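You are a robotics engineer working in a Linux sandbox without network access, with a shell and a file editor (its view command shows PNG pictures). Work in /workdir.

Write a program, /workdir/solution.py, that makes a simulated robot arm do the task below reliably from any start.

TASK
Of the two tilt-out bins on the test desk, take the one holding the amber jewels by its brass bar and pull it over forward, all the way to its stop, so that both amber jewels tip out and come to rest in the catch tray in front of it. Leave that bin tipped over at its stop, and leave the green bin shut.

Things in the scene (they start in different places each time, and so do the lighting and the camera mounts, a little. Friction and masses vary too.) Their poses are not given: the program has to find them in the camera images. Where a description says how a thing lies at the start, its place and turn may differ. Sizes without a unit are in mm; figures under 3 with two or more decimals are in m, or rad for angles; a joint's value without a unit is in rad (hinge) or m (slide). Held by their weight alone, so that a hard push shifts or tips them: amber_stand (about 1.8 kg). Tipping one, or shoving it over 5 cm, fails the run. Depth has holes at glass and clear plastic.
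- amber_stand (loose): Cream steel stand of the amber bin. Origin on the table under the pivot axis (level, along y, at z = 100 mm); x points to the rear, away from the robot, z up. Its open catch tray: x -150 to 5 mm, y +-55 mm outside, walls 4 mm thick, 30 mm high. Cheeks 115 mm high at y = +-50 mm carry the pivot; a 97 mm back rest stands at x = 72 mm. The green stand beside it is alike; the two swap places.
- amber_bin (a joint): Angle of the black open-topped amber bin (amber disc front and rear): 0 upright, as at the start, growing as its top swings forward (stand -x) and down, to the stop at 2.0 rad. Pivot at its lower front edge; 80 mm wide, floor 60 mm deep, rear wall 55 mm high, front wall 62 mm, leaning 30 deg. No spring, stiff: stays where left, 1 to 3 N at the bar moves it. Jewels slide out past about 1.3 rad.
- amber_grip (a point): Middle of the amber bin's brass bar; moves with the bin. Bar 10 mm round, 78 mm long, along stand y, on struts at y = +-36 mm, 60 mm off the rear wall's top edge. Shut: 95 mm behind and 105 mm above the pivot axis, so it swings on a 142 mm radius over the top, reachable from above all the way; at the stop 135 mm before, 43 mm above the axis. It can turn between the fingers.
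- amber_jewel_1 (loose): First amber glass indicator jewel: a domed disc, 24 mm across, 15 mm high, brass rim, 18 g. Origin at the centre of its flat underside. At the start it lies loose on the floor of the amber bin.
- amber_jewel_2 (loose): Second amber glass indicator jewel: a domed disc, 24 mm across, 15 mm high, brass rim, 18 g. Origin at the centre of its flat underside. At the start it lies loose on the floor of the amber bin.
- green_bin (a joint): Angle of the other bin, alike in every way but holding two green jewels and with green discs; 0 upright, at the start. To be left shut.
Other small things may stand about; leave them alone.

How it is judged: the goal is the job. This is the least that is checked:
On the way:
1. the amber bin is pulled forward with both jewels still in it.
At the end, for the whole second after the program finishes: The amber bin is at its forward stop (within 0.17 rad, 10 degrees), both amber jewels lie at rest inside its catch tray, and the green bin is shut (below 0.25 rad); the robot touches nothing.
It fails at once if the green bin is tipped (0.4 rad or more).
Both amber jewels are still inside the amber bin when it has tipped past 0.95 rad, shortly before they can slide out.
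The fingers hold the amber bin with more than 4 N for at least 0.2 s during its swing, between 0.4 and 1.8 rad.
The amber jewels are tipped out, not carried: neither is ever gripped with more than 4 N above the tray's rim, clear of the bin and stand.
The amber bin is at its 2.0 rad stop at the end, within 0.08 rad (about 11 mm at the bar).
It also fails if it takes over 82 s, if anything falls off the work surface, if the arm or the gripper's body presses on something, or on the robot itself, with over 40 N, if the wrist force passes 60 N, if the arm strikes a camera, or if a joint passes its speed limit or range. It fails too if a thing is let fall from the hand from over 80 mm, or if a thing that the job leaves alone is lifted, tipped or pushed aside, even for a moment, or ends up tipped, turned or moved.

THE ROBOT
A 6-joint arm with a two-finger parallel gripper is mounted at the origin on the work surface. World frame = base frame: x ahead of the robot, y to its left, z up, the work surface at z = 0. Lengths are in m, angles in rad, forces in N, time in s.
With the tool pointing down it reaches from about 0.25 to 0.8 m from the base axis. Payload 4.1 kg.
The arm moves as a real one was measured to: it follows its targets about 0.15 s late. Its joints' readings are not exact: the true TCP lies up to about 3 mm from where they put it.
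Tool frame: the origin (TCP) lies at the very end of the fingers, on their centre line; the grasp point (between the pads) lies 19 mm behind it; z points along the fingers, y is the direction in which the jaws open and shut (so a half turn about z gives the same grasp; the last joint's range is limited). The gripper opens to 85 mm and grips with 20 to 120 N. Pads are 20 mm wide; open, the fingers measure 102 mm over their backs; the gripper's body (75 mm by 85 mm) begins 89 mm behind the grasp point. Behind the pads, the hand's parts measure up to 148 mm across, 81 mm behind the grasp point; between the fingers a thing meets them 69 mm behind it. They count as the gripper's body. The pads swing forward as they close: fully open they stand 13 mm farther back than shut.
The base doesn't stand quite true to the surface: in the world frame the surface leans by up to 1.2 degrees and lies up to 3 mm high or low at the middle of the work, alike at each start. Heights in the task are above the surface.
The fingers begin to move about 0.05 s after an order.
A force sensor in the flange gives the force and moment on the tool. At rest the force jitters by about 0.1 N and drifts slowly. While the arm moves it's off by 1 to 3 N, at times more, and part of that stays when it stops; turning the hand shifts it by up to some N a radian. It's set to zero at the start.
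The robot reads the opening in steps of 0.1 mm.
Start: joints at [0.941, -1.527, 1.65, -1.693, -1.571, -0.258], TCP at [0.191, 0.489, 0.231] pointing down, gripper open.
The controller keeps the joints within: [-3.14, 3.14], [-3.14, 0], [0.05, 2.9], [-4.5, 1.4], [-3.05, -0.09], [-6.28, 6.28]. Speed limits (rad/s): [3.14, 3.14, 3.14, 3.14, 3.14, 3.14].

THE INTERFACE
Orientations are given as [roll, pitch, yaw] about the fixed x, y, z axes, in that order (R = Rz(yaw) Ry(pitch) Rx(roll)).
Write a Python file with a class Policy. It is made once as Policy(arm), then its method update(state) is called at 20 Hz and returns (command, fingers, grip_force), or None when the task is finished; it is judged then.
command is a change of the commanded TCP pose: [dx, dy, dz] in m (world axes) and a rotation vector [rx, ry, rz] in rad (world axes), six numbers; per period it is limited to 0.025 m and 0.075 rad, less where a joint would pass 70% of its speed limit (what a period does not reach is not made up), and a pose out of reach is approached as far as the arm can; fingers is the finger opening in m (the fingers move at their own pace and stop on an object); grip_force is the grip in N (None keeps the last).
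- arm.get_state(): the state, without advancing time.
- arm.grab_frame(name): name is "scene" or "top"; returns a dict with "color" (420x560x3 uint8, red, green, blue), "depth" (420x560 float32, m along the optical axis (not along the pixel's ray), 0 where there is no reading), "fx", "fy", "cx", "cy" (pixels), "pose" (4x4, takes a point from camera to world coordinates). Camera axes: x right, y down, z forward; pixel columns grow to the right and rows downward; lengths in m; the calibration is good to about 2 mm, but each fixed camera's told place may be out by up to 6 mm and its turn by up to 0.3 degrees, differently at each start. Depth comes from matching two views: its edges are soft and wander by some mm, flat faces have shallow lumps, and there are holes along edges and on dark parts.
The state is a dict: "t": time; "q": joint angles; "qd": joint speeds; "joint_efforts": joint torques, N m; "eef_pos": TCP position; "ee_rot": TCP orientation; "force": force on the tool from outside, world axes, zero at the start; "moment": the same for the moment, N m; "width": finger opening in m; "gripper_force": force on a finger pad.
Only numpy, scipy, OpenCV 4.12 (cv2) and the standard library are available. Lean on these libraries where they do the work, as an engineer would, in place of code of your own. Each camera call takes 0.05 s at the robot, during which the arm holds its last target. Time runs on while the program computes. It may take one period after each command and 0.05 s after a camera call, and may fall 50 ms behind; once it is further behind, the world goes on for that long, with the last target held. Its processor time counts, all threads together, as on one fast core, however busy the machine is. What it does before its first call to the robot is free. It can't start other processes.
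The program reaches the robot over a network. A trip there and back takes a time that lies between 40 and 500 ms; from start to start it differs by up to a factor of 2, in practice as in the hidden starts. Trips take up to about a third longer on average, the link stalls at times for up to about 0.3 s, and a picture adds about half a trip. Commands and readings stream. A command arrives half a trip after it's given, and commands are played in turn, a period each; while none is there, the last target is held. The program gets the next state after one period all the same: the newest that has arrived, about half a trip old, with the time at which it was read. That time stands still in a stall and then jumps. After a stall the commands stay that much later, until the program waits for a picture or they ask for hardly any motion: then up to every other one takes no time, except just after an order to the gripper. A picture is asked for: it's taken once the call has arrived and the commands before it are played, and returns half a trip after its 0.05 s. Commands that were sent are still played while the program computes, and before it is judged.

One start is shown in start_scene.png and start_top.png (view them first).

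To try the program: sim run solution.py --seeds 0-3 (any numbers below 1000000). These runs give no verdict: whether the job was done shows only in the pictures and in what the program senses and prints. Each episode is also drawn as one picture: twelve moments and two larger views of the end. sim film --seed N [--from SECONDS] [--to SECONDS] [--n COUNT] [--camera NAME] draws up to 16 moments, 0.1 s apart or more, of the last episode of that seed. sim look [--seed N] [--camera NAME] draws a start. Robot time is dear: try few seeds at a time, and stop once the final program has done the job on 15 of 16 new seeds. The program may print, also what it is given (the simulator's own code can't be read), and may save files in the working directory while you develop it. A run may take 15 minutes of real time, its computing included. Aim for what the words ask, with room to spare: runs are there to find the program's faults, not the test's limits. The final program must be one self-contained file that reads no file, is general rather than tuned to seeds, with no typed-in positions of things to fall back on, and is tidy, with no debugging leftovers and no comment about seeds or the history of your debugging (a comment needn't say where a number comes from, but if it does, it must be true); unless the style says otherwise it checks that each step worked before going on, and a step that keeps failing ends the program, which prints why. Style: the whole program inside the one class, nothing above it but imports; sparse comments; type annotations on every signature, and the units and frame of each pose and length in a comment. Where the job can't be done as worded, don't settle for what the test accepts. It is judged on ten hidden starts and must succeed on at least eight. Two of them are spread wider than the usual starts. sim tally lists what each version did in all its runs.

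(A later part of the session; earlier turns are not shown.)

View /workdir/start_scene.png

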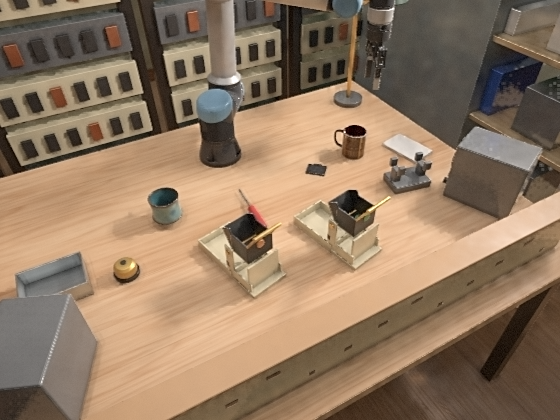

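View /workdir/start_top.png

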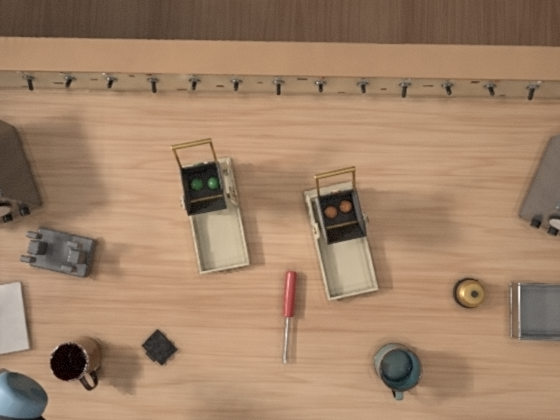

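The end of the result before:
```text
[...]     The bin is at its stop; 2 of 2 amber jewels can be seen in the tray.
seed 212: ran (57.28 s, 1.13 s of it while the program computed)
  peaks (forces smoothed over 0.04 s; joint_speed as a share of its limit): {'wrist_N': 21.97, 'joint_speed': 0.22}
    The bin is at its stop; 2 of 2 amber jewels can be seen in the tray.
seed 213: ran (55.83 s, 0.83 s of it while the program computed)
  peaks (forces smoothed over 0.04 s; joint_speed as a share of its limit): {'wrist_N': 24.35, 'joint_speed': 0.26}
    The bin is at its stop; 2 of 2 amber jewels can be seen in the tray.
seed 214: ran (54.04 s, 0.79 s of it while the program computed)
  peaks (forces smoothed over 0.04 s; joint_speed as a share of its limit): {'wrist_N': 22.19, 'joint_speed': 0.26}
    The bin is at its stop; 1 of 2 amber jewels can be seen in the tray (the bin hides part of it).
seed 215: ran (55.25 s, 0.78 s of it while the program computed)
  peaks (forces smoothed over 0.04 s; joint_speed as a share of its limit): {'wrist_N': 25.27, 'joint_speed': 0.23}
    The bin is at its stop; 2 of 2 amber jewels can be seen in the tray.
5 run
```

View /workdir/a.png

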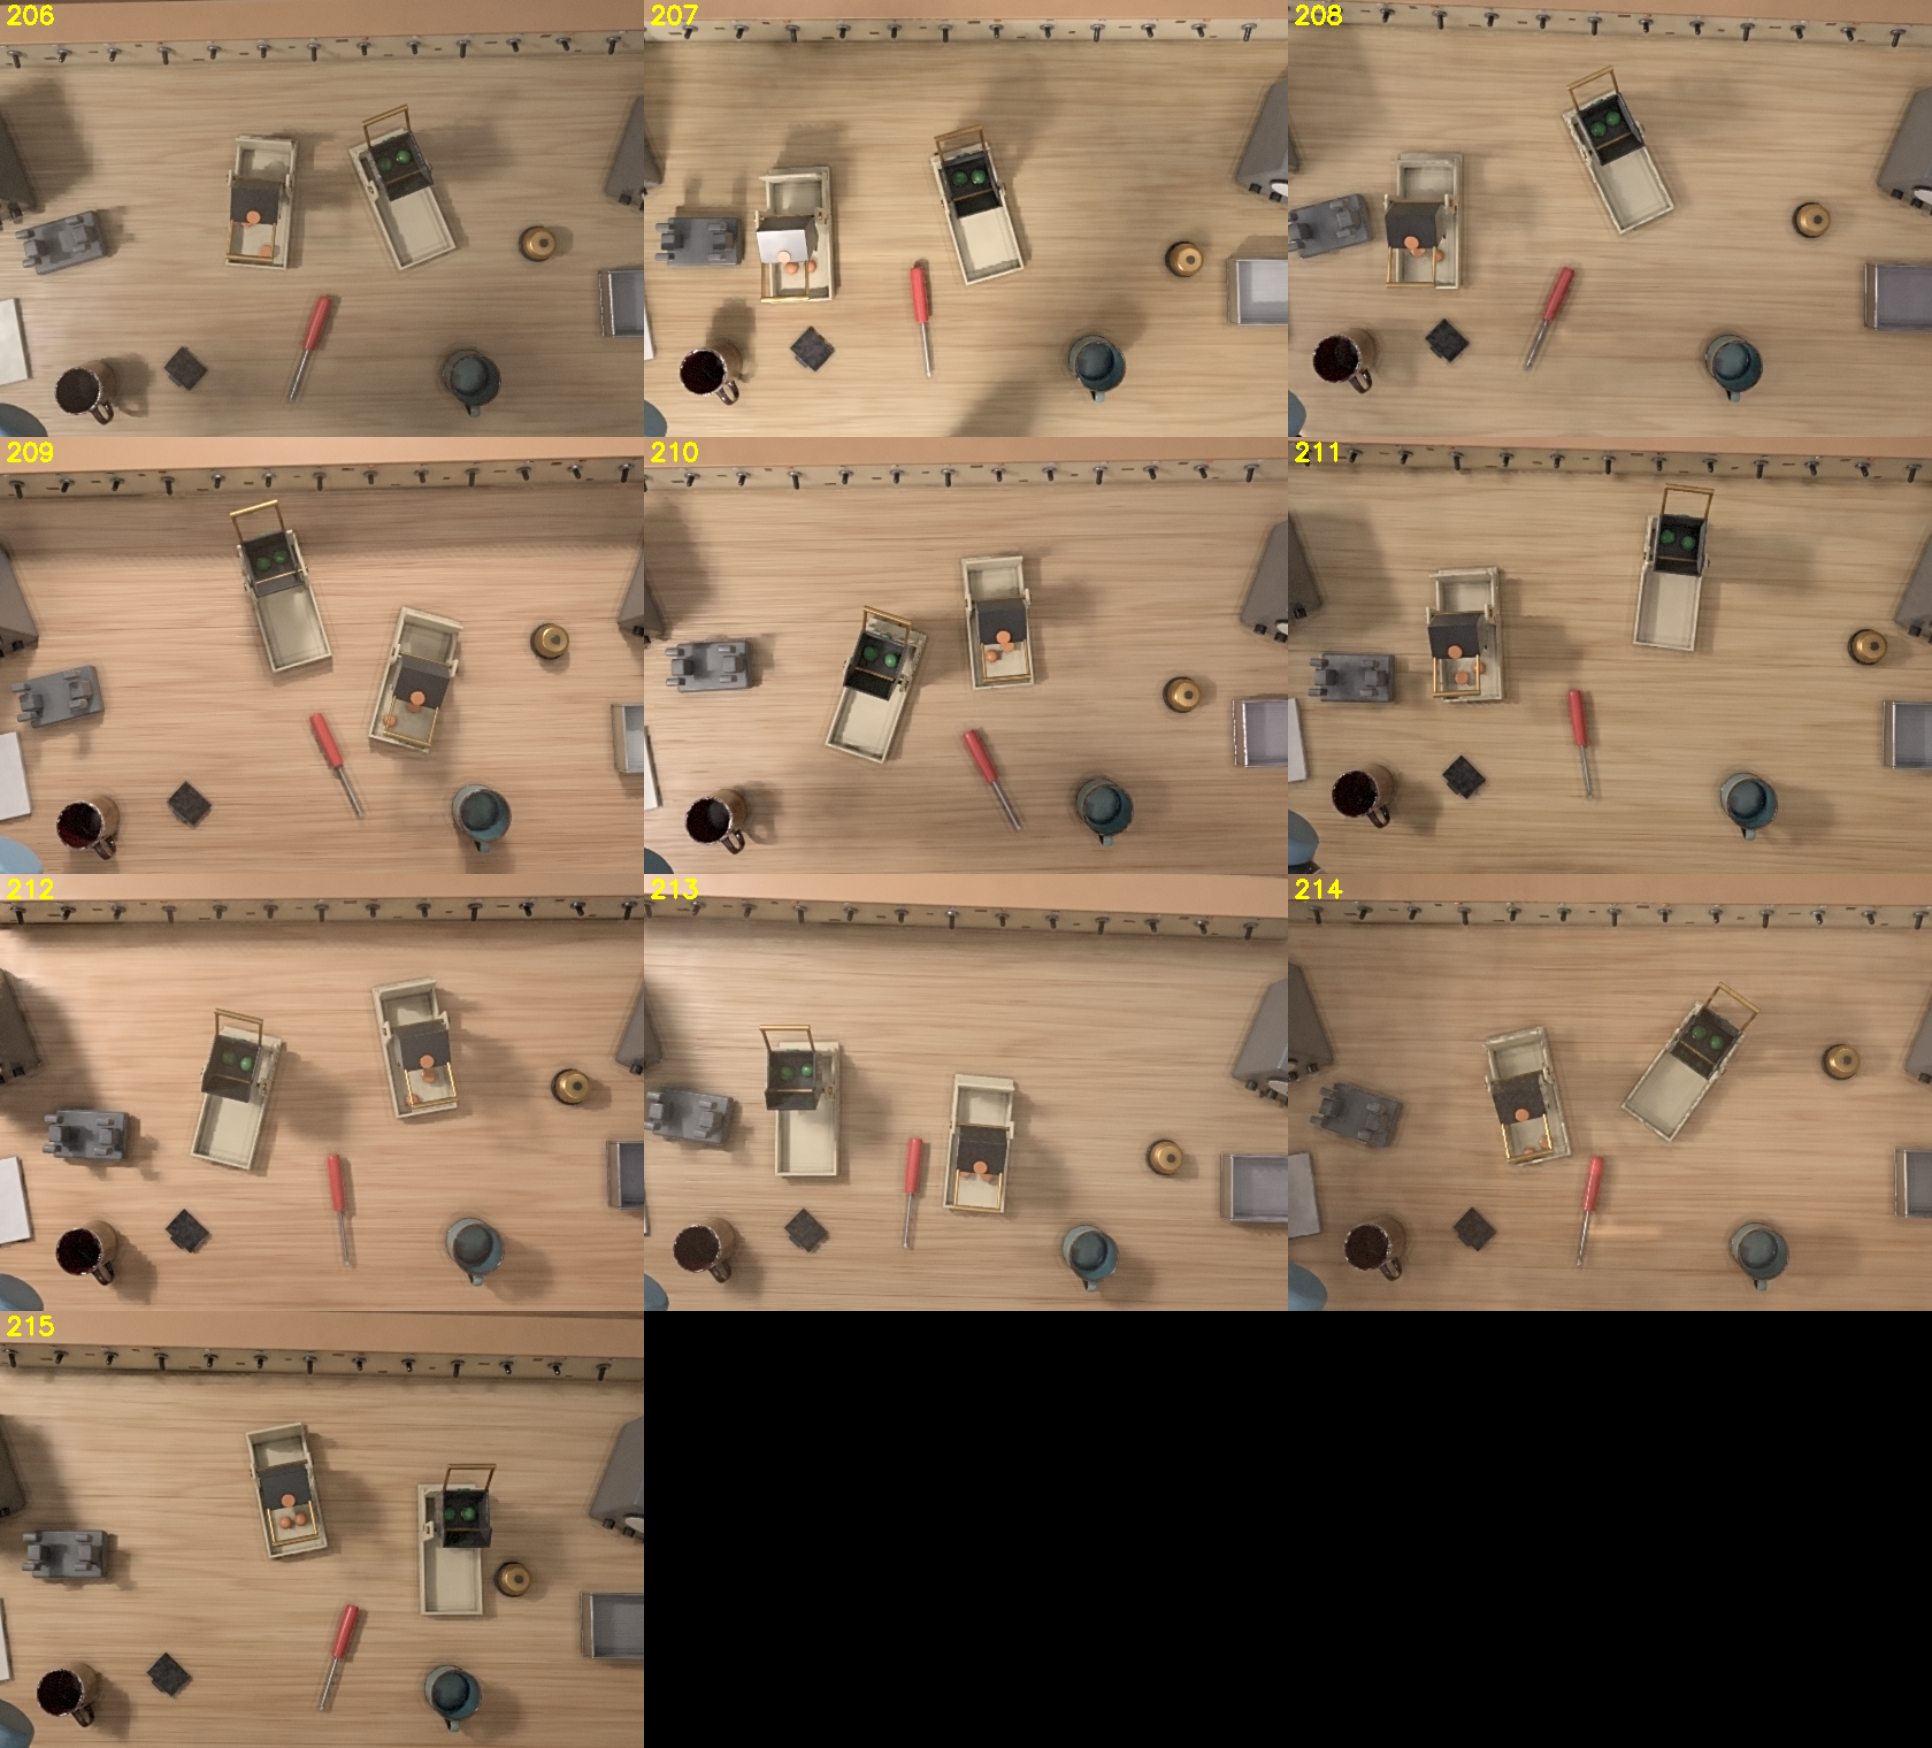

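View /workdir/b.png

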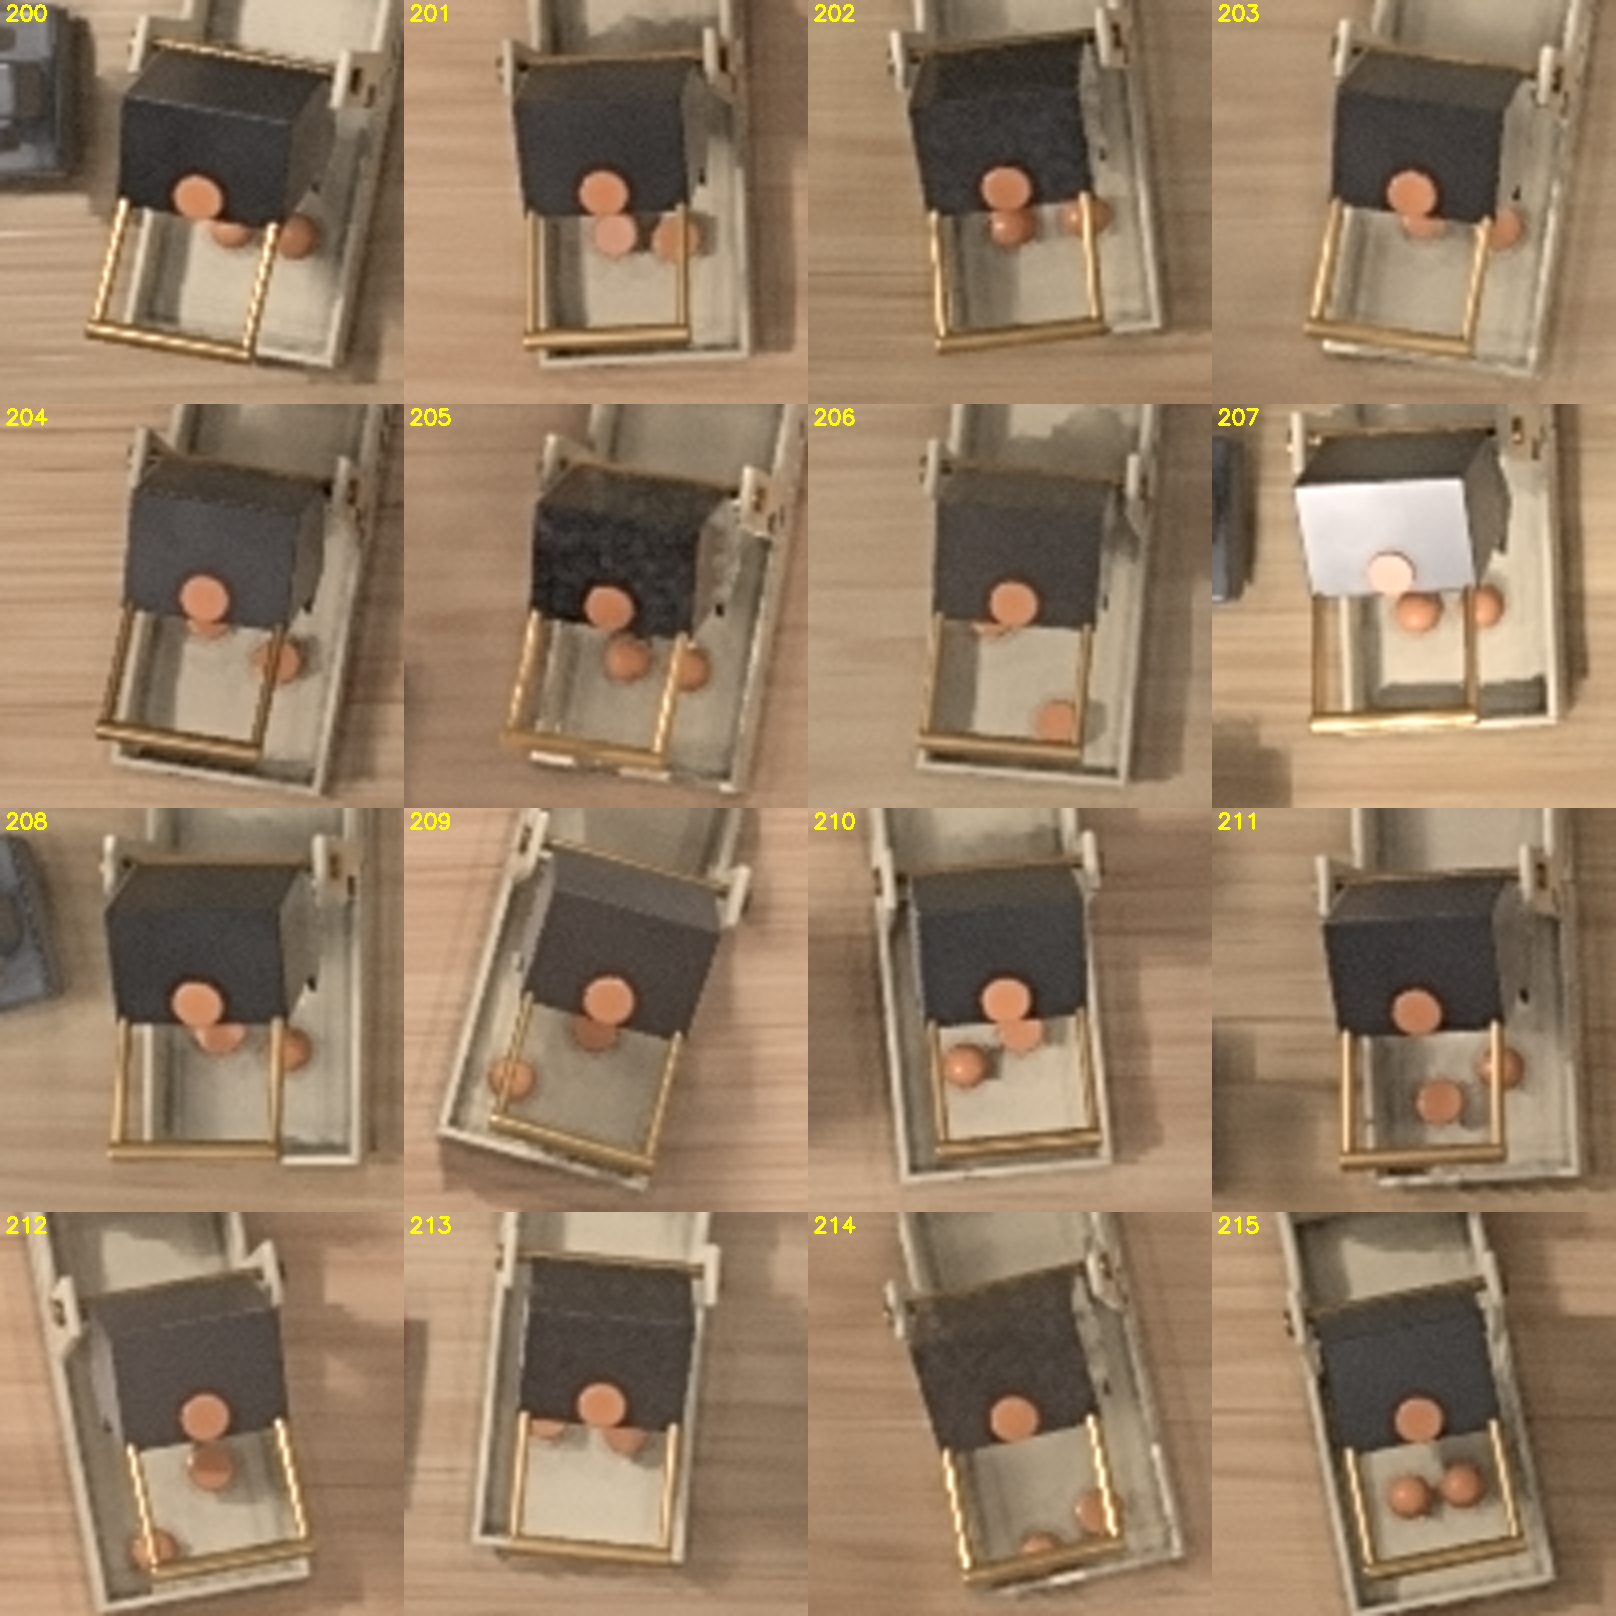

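```bash
cd /workdir; sim film --seed 212 --from 56 --to 57.2 --n 12 --camera top; sim tally | tail -30; sed -n 1,100p solution.py; grep -n 'print\|seed' solution.py; python3 -c "
import cv2,glob,os;f=max(glob.glob('pics/*'),key=os.path.getmtime);print(f,cv2.imread(f).shape);os.system('cp %s a.png'%f)"
```

View /workdir/a.png

```text
picture: /workdir/pics/part_0_212.png
version 1, probe.py: 8 runs, on seeds 0-7; peak wrist force 0 N, highest fall 0 mm, largest shift of a thing to be left alone 0 mm
version 2, dev.py: 1 runs, on seeds 0; peak wrist force 18 N, highest fall 66 mm, largest shift of a thing to be left alone 0 mm
version 3, dev.py: 1 runs, on seeds 0; peak wrist force 22 N, highest fall 64 mm, largest shift of a thing to be left alone 0 mm
version 4, dev.py: 4 runs, on seeds 4-7; peak wrist force 28 N, highest fall 86 mm, largest shift of a thing to be left alone 0 mm
version 5, dev2.py: 1 runs, on seeds 1; peak wrist force 22 N, highest fall 63 mm, largest shift of a thing to be left alone 0 mm
version 6, solution.py: 6 runs, on seeds 100-105; peak wrist force 28 N, highest fall 63 mm, largest shift of a thing to be left alone 0 mm
version 7, solution.py as it stands: 16 runs, on seeds 200-215; peak wrist force 28 N, highest fall 85 mm, largest shift of a thing to be left alone 0 mm
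from typing import Any, Generator, Iterator, Optional

import cv2
import numpy as np
from scipy.optimize import least_squares, minimize
from scipy.spatial.transform import Rotation


class Policy:
    """Tips the amber bin over by its bar.

    Units are m, rad, s and N throughout. Poses are 4x4 matrices into the world frame.
    Stand frame: origin on the table under the pivot, x to the rear, y along the pivot, z up.
    Steps that move the arm are generators that yield one command a period.
    """

    PERIOD = 0.05  # s
    PIVOT = np.array([0.0, 0.0, 0.100])  # m, stand frame
    BAR = np.array([0.095, 0.0, 0.205])  # m, stand frame, bin shut
    BAR_RADIUS = 0.005  # m
    JEWEL_RADIUS = 0.012  # m
    STOP = 2.0  # rad, bin angle
    TABLE_OFFSET = 0.003  # m, bound on the world z of the middle of the table
    PAD_DEPTH = 0.022  # m from the bar to the TCP, along tool z
    CLEARANCE = 0.075  # m that the hand stands off the bar, along tool z
    EASY_REACH = 0.74  # m from the base axis, with the hand upright
    OPEN = 0.075  # m between the pads
    AJAR = 0.034  # m between the pads
    GRIP = 20.0  # N, the gripper's lowest force limit
    PINCH = 9.0  # N on each pad
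    STOP_FORCE = 7.0  # N against the swing
    JAM_FORCE = 25.0  # N in any direction
    MIN_FIT = 0.4  # mean edge contrast, 0 to 1
    ATTEMPTS = 3

    class Failure(Exception):
        """A step did not work."""

    def __init__(self, arm: Any) -> None:
        self.arm = arm
        self.state = arm.get_state()
        self.position = np.array(self.state["eef_pos"])  # m, commanded TCP, world frame
        self.rotation = Rotation.from_euler("xyz", self.state["ee_rot"])  # commanded, tool to world
        self.fingers = self.OPEN  # m, commanded opening
        # m, world frame: the start is out of the top camera's way, and this height clears the bars
        self.lookout = np.append(self.position[:2], self.BAR[2] + self.CLEARANCE)
        self.stand = np.eye(4)  # m, amber stand to world
        self.hand = self.rotation  # tool to world while working the bar
        self.angle = 0.0  # rad, estimated bin angle
        self.bias = np.zeros(3)  # N, world axes, force read with nothing touched
        self.steps = self.run()

    def update(self, state: dict) -> Optional[tuple[np.ndarray, float, float]]:
        self.state = state
        command = next(self.steps, None)
        return None if command is None else (command, max(self.fingers, 0.0), self.GRIP)

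    # The job

    def run(self) -> Iterator[np.ndarray]:
        try:
            yield from self.tip_bin()
            yield from self.clear_view()
            self.inspect()
        except self.Failure as failure:
            print(f"Giving up: {failure}.")

    def tip_bin(self) -> Iterator[np.ndarray]:
        for attempt in range(1, self.ATTEMPTS + 1):
            try:
                if self.angle == 0.0:
                    yield from self.clear_view()
                    self.locate_stand()
                yield from self.approach()
                yield from self.feel_for_bar()
                yield from self.pinch_bar()
                yield from self.swing()
            except self.Failure as failure:
                print(f"Attempt {attempt} failed: {failure}.")
                yield from self.let_go()
            else:
                yield from self.let_go()
                return
        raise self.Failure("every attempt to tip the bin failed")

    def clear_view(self) -> Iterator[np.ndarray]:
        yield from self.move(self.lookout, self.rotation, 0.3)
        yield from self.settle()

    def approach(self) -> Iterator[np.ndarray]:
        """Straddles the bar from above, leaning the hand about it if it is far out."""
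        reach = np.linalg.norm(self.bar_at(self.angle)[:2])  # m from the base axis
        lean = np.clip((reach - self.EASY_REACH) / 0.3, 0.0, 0.35)
        upright = Rotation.from_euler("xyz", [np.pi, 0.0, np.pi / 2])
        self.hand = Rotation.from_matrix(self.stand[:3, :3]) * Rotation.from_euler("y", -lean) * upright
        self.fingers = self.OPEN
        target = self.tcp_at(self.angle)  # m, world frame
        yield from self.move(target - self.hand.apply([0.0, 0.0, self.CLEARANCE]), self.hand, 0.3)
        yield from self.settle()
        self.bias = yield from self.mean_force()
66:            print(f"Giving up: {failure}.")
79:                print(f"Attempt {attempt} failed: {failure}.")
189:        print(f"The bin is at its stop; {count} of 2 amber jewels can be seen in the tray{note}.")
pics/part_0_212.png (675, 1200, 3)
```

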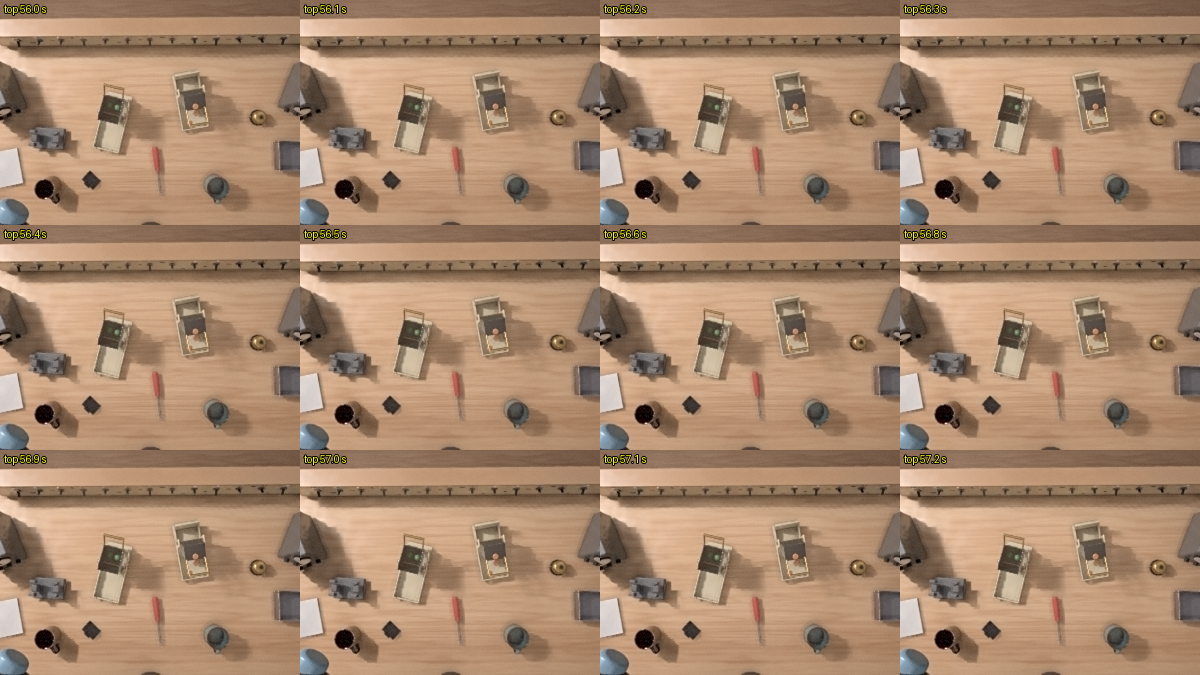

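```bash
cd /workdir; cat > fl.py <<'E'
import subprocess,cv2,numpy as np,pickle,glob
from solution import Policy
p=Policy.__new__(Policy)
def film(s,a,b,n):
    o=subprocess.run(f'sim film --seed {s} --from {a} --to {b} --n {n} --camera top',shell=True,capture_output=True,text=True).stdout
    im=cv2.imread(o.split()[-1]);return [im[r*225:r*225+225,c*300:c*300+300] for r in range(n//4) for c in range(4)]
im=cv2.imread('pics/part_0_212.png');F=np.array([im[r*225:r*225+225,c*300:c*300+300] for r in range(3) for c in range(4)]).astype(float)
sd=F.std(0).mean(-1);print('212 temporal sd max: tray',sd[105:130,185:208].max(),'bare table',sd[105:130,145:168].max())
rows=[]
for s,k in((4,'132534'),(5,'123481'),(6,'122944'),(7,'135971')):
    d=pickle.load(open(glob.glob(f'data/r_*{k}*')[0],'rb'));p.stand=d['stand']
    L=[(p.angle_at(l[0]['eef_pos']+[0,0,.022]),l[0]['t']) for l in d['log'] if l[4]=='swing/swing'];A,T=np.array(L).T
    a,b=np.interp([1.2,1.75],A,T);F=film(s,round(a,2),round(b,2),12)
    uv=p.project(d['frames'][0][1],p.transform(p.stand,np.array([-.07,0,.05])))*300/560
    R=[]
    for i,f in enumerate(F):
        t=cv2.resize(cv2.getRectSubPix(f.copy(),(38,52),tuple(uv)),None,fx=4,fy=4,interpolation=cv2.INTER_CUBIC);cv2.putText(t,'%d %.2f'%(s,1.2+.05*i),(2,14),0,.5,(0,255,255),1);R.append(t)
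    rows.append(np.hstack(R))
cv2.imwrite('a.png',np.vstack(rows))
E
python3 fl.py
```

View /workdir/a.png

```text
212 temporal sd max: tray 2.8148192814207142 bare table 0.14433756729740643
```

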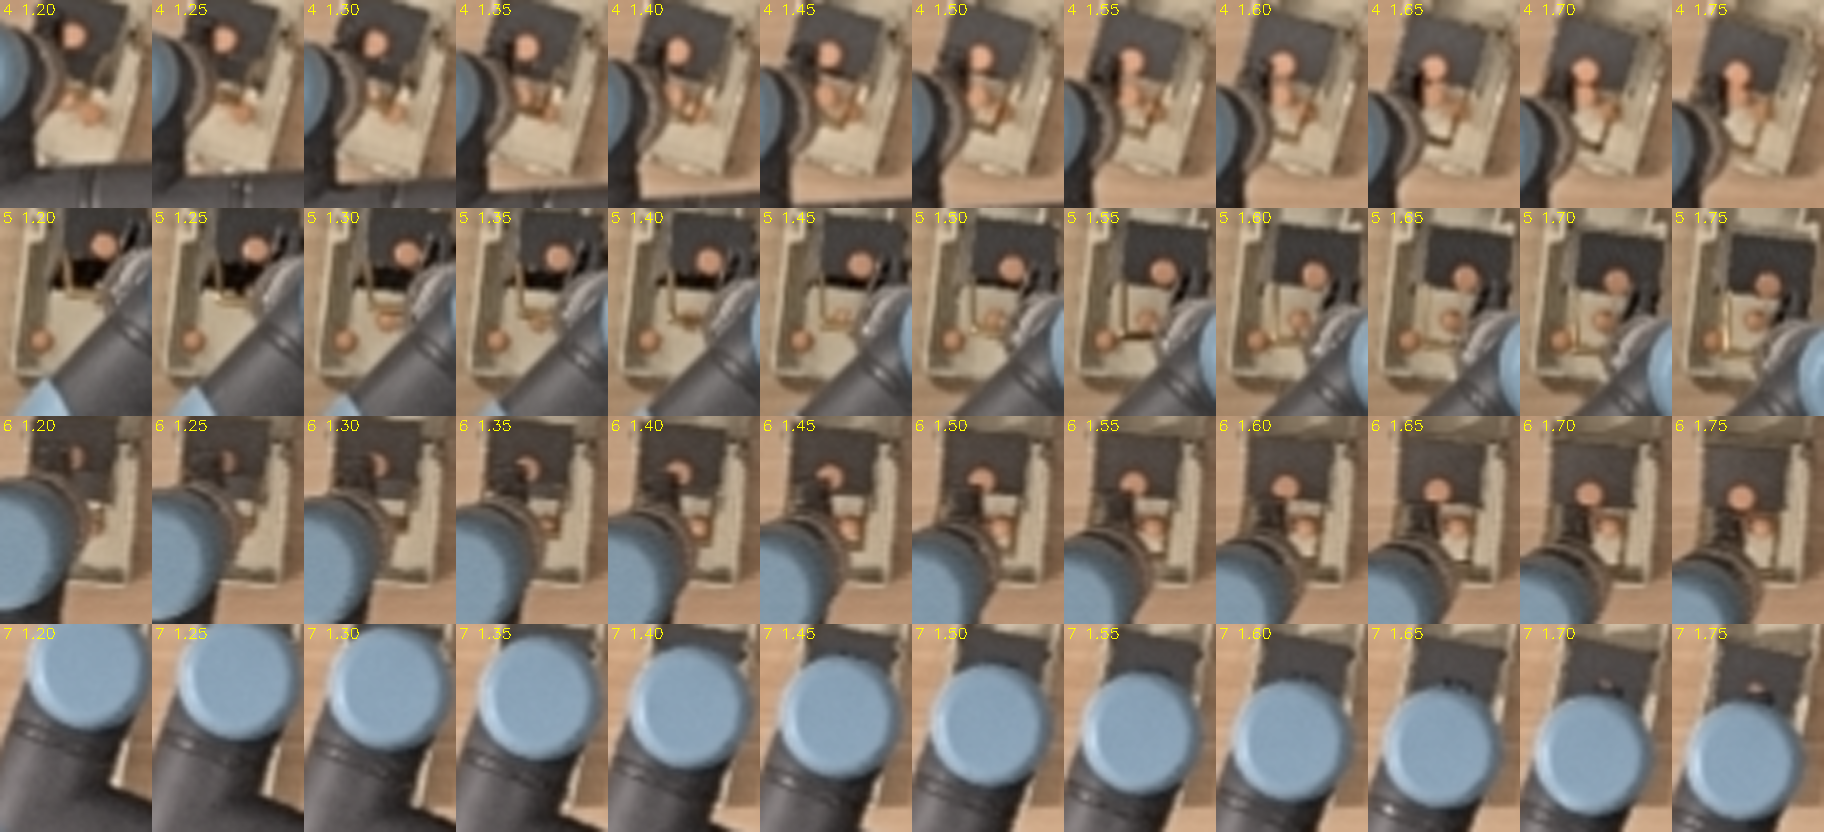

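```bash
cd /workdir; sed -i 's/\[1.2,1.75\]/[0.75,1.3]/; s/1.2+.05/.75+.05/' fl.py; python3 fl.py; cat > rk.py <<'E'
import subprocess,cv2,numpy as np
def film(s,a,b,n):
    o=subprocess.run(f'sim film --seed {s} --from {a} --to {b} --n {n} --camera top',shell=True,capture_output=True,text=True).stdout
    im=cv2.imread(o.split()[-1]);return np.array([im[r*225:r*225+225,c*300:c*300+300] for r in range(n//4) for c in range(4)]).astype(float)
E=[51.45,53.4,53.79,51.18,54.26,52.91,54.63,50.39,51.42,55.46,55.81,51.93,57.28,55.83,54.04,55.25]
T=[]
if __name__=='__main__':
  for s,e in zip(range(200,216),E):
    F=film(s,round(e-.85,2),round(e-.05,2),8);sd=F.std(0).mean(-1)[50:190,45:255];y,x=np.unravel_index(sd.argmax(),sd.shape);print(s,round(sd.max(),2),(x+45,y+50),(sd>.7).sum())
    im=F[0][50:190,45:255].copy();im[sd>.7]=(255,0,0);T.append(cv2.resize(im,None,fx=2,fy=2,interpolation=0))
  cv2.imwrite('b.png',np.vstack([np.hstack(T[i:i+4]) for i in range(0,16,4)]).astype('u1'))
E
python3 rk.py
```

View /workdir/a.png

View /workdir/b.png

```text
212 temporal sd max: tray 2.8148192814207142 bare table 0.14433756729740643
200 64.8 (np.int64(114), np.int64(88)) 29400
201 55.12 (np.int64(83), np.int64(149)) 29400
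202 52.61 (np.int64(120), np.int64(169)) 29400
203 53.64 (np.int64(119), np.int64(130)) 29400
204 55.52 (np.int64(113), np.int64(87)) 29400
205 58.58 (np.int64(99), np.int64(151)) 29400
206 55.66 (np.int64(113), np.int64(86)) 29400
207 58.24 (np.int64(120), np.int64(176)) 29400
208 56.1 (np.int64(106), np.int64(175)) 29400
209 61.62 (np.int64(51), np.int64(135)) 29400
210 59.89 (np.int64(109), np.int64(130)) 29400
211 54.78 (np.int64(234), np.int64(84)) 29400
212 63.9 (np.int64(104), np.int64(81)) 29400
213 55.73 (np.int64(142), np.int64(85)) 29400
214 54.16 (np.int64(130), np.int64(131)) 29400
215 60.89 (np.int64(80), np.int64(162)) 29400
```

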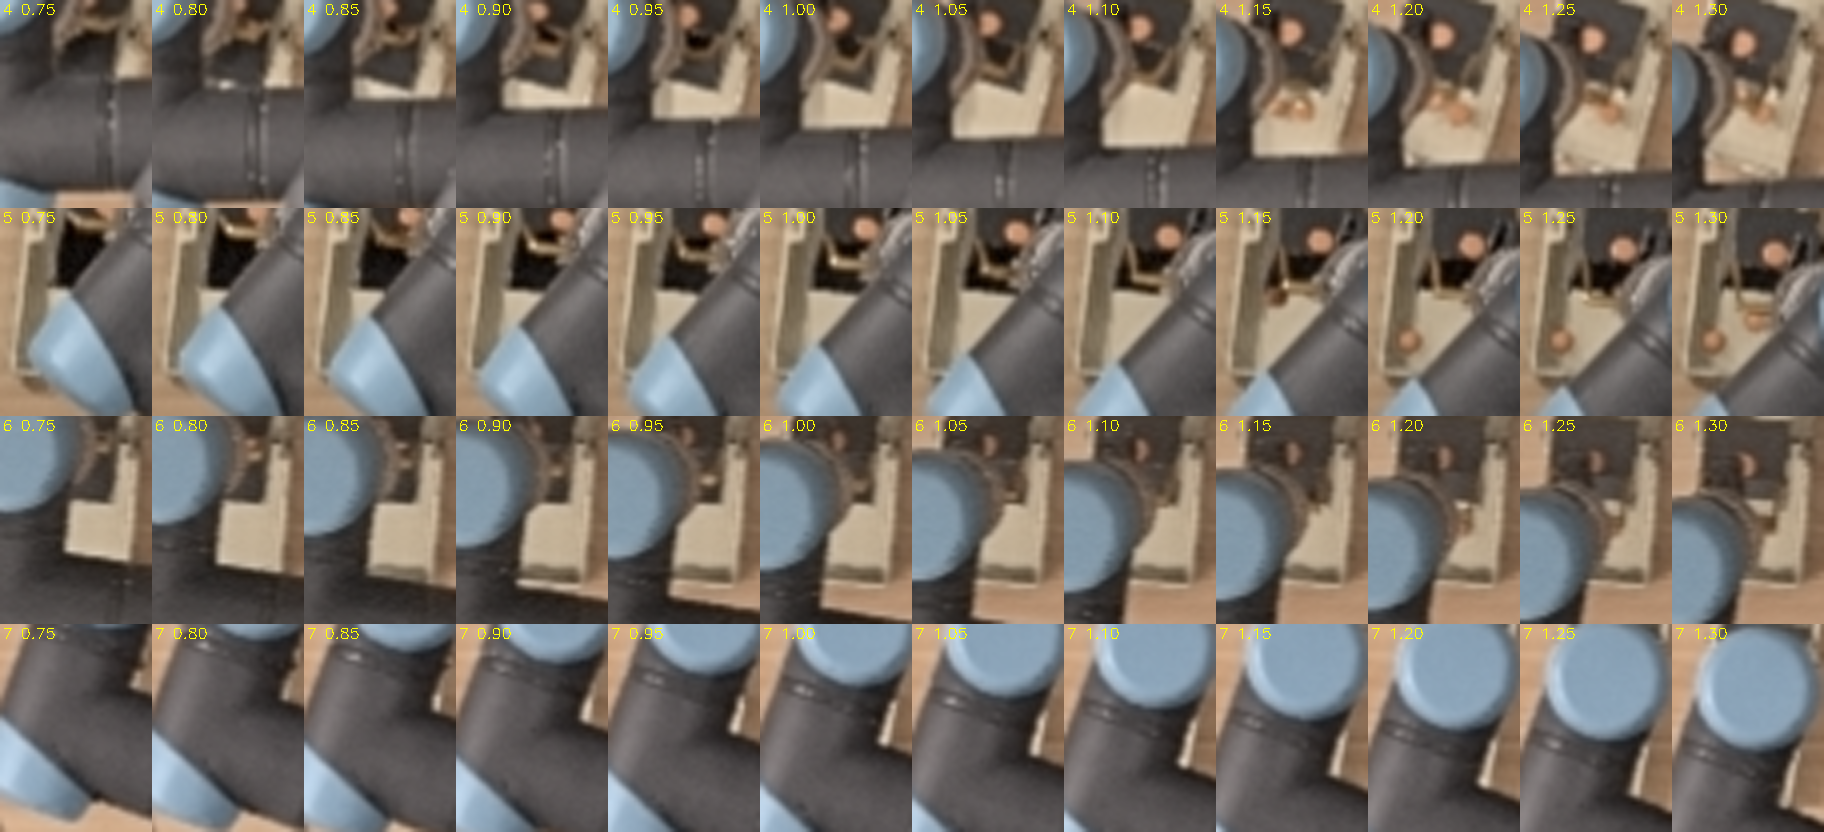

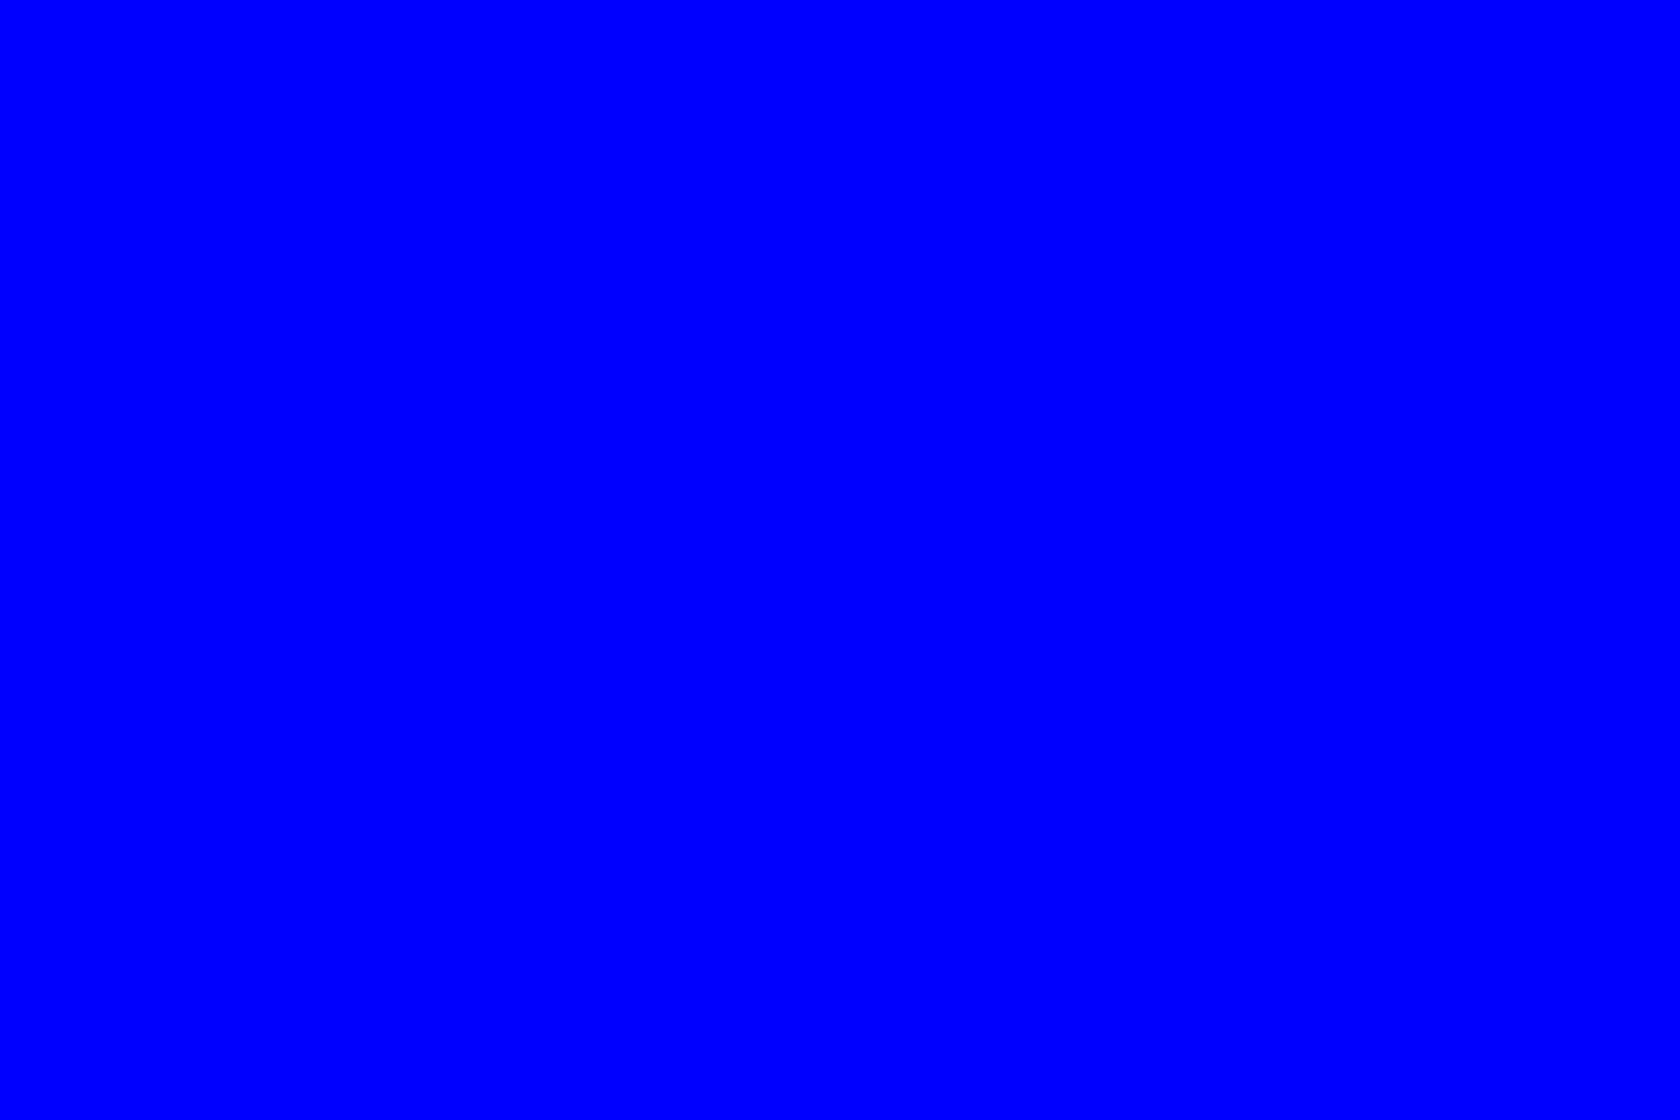

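```bash
cd /workdir; cat > rk.py <<'E'
import subprocess,cv2,numpy as np
def film(s,a,b,n):
    o=subprocess.run(f'sim film --seed {s} --from {a} --to {b} --n {n} --camera top',shell=True,capture_output=True,text=True).stdout
    im=cv2.imread(o.split()[-1]);w=300 if n>9 else 400 if n>4 else 600
    if im.shape[0]%(w*3//4): w=300
    h=w*3//4
    F=[im[r:r+h,c:c+w] for r in range(0,im.shape[0],h) for c in range(0,im.shape[1],w)]
    return np.array([cv2.resize(f,(300,225)) for f in F if f.std()>5]).astype(float),im.shape
E=[51.45,53.4,53.79,51.18,54.26,52.91,54.63,50.39,51.42,55.46,55.81,51.93,57.28,55.83,54.04,55.25]
T=[]
if __name__=='__main__':
  for s,e in zip(range(200,216),E):
    F,sh=film(s,round(e-1.28,2),round(e-.05,2),12);sd=F.std(0).mean(-1)[50:190,45:255];y,x=np.unravel_index(sd.argmax(),sd.shape);print(s,sh,len(F),round(sd.max(),2),x+45,y+50,(sd>.7).sum())
    im=F[0][50:190,45:255].copy();im[sd>.7]=(255,0,0);T.append(cv2.resize(im,None,fx=2,fy=2,interpolation=0))
  cv2.imwrite('b.png',np.vstack([np.hstack(T[i:i+4]) for i in range(0,16,4)]).astype('u1'))
E
python3 rk.py
```

View /workdir/b.png

```text
200 (675, 1200, 3) 12 2.17 163 85 13
201 (675, 1200, 3) 12 0.82 93 130 4
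202 (675, 1200, 3) 12 5.63 212 121 26
203 (675, 1200, 3) 12 8.0 97 122 30
204 (675, 1200, 3) 12 2.63 107 124 25
205 (675, 1200, 3) 12 7.72 207 115 99
206 (675, 1200, 3) 12 3.77 130 133 33
207 (675, 1200, 3) 12 2.96 56 122 39
208 (675, 1200, 3) 12 1.78 64 134 11
209 (675, 1200, 3) 12 2.09 191 142 8
210 (675, 1200, 3) 12 1.3 88 173 3
211 (675, 1200, 3) 12 3.11 175 59 23
212 (675, 1200, 3) 12 2.97 194 114 23
213 (675, 1200, 3) 12 3.5 148 154 23
214 (675, 1200, 3) 12 5.29 124 140 3
215 (675, 1200, 3) 12 0.0 45 50 0
```

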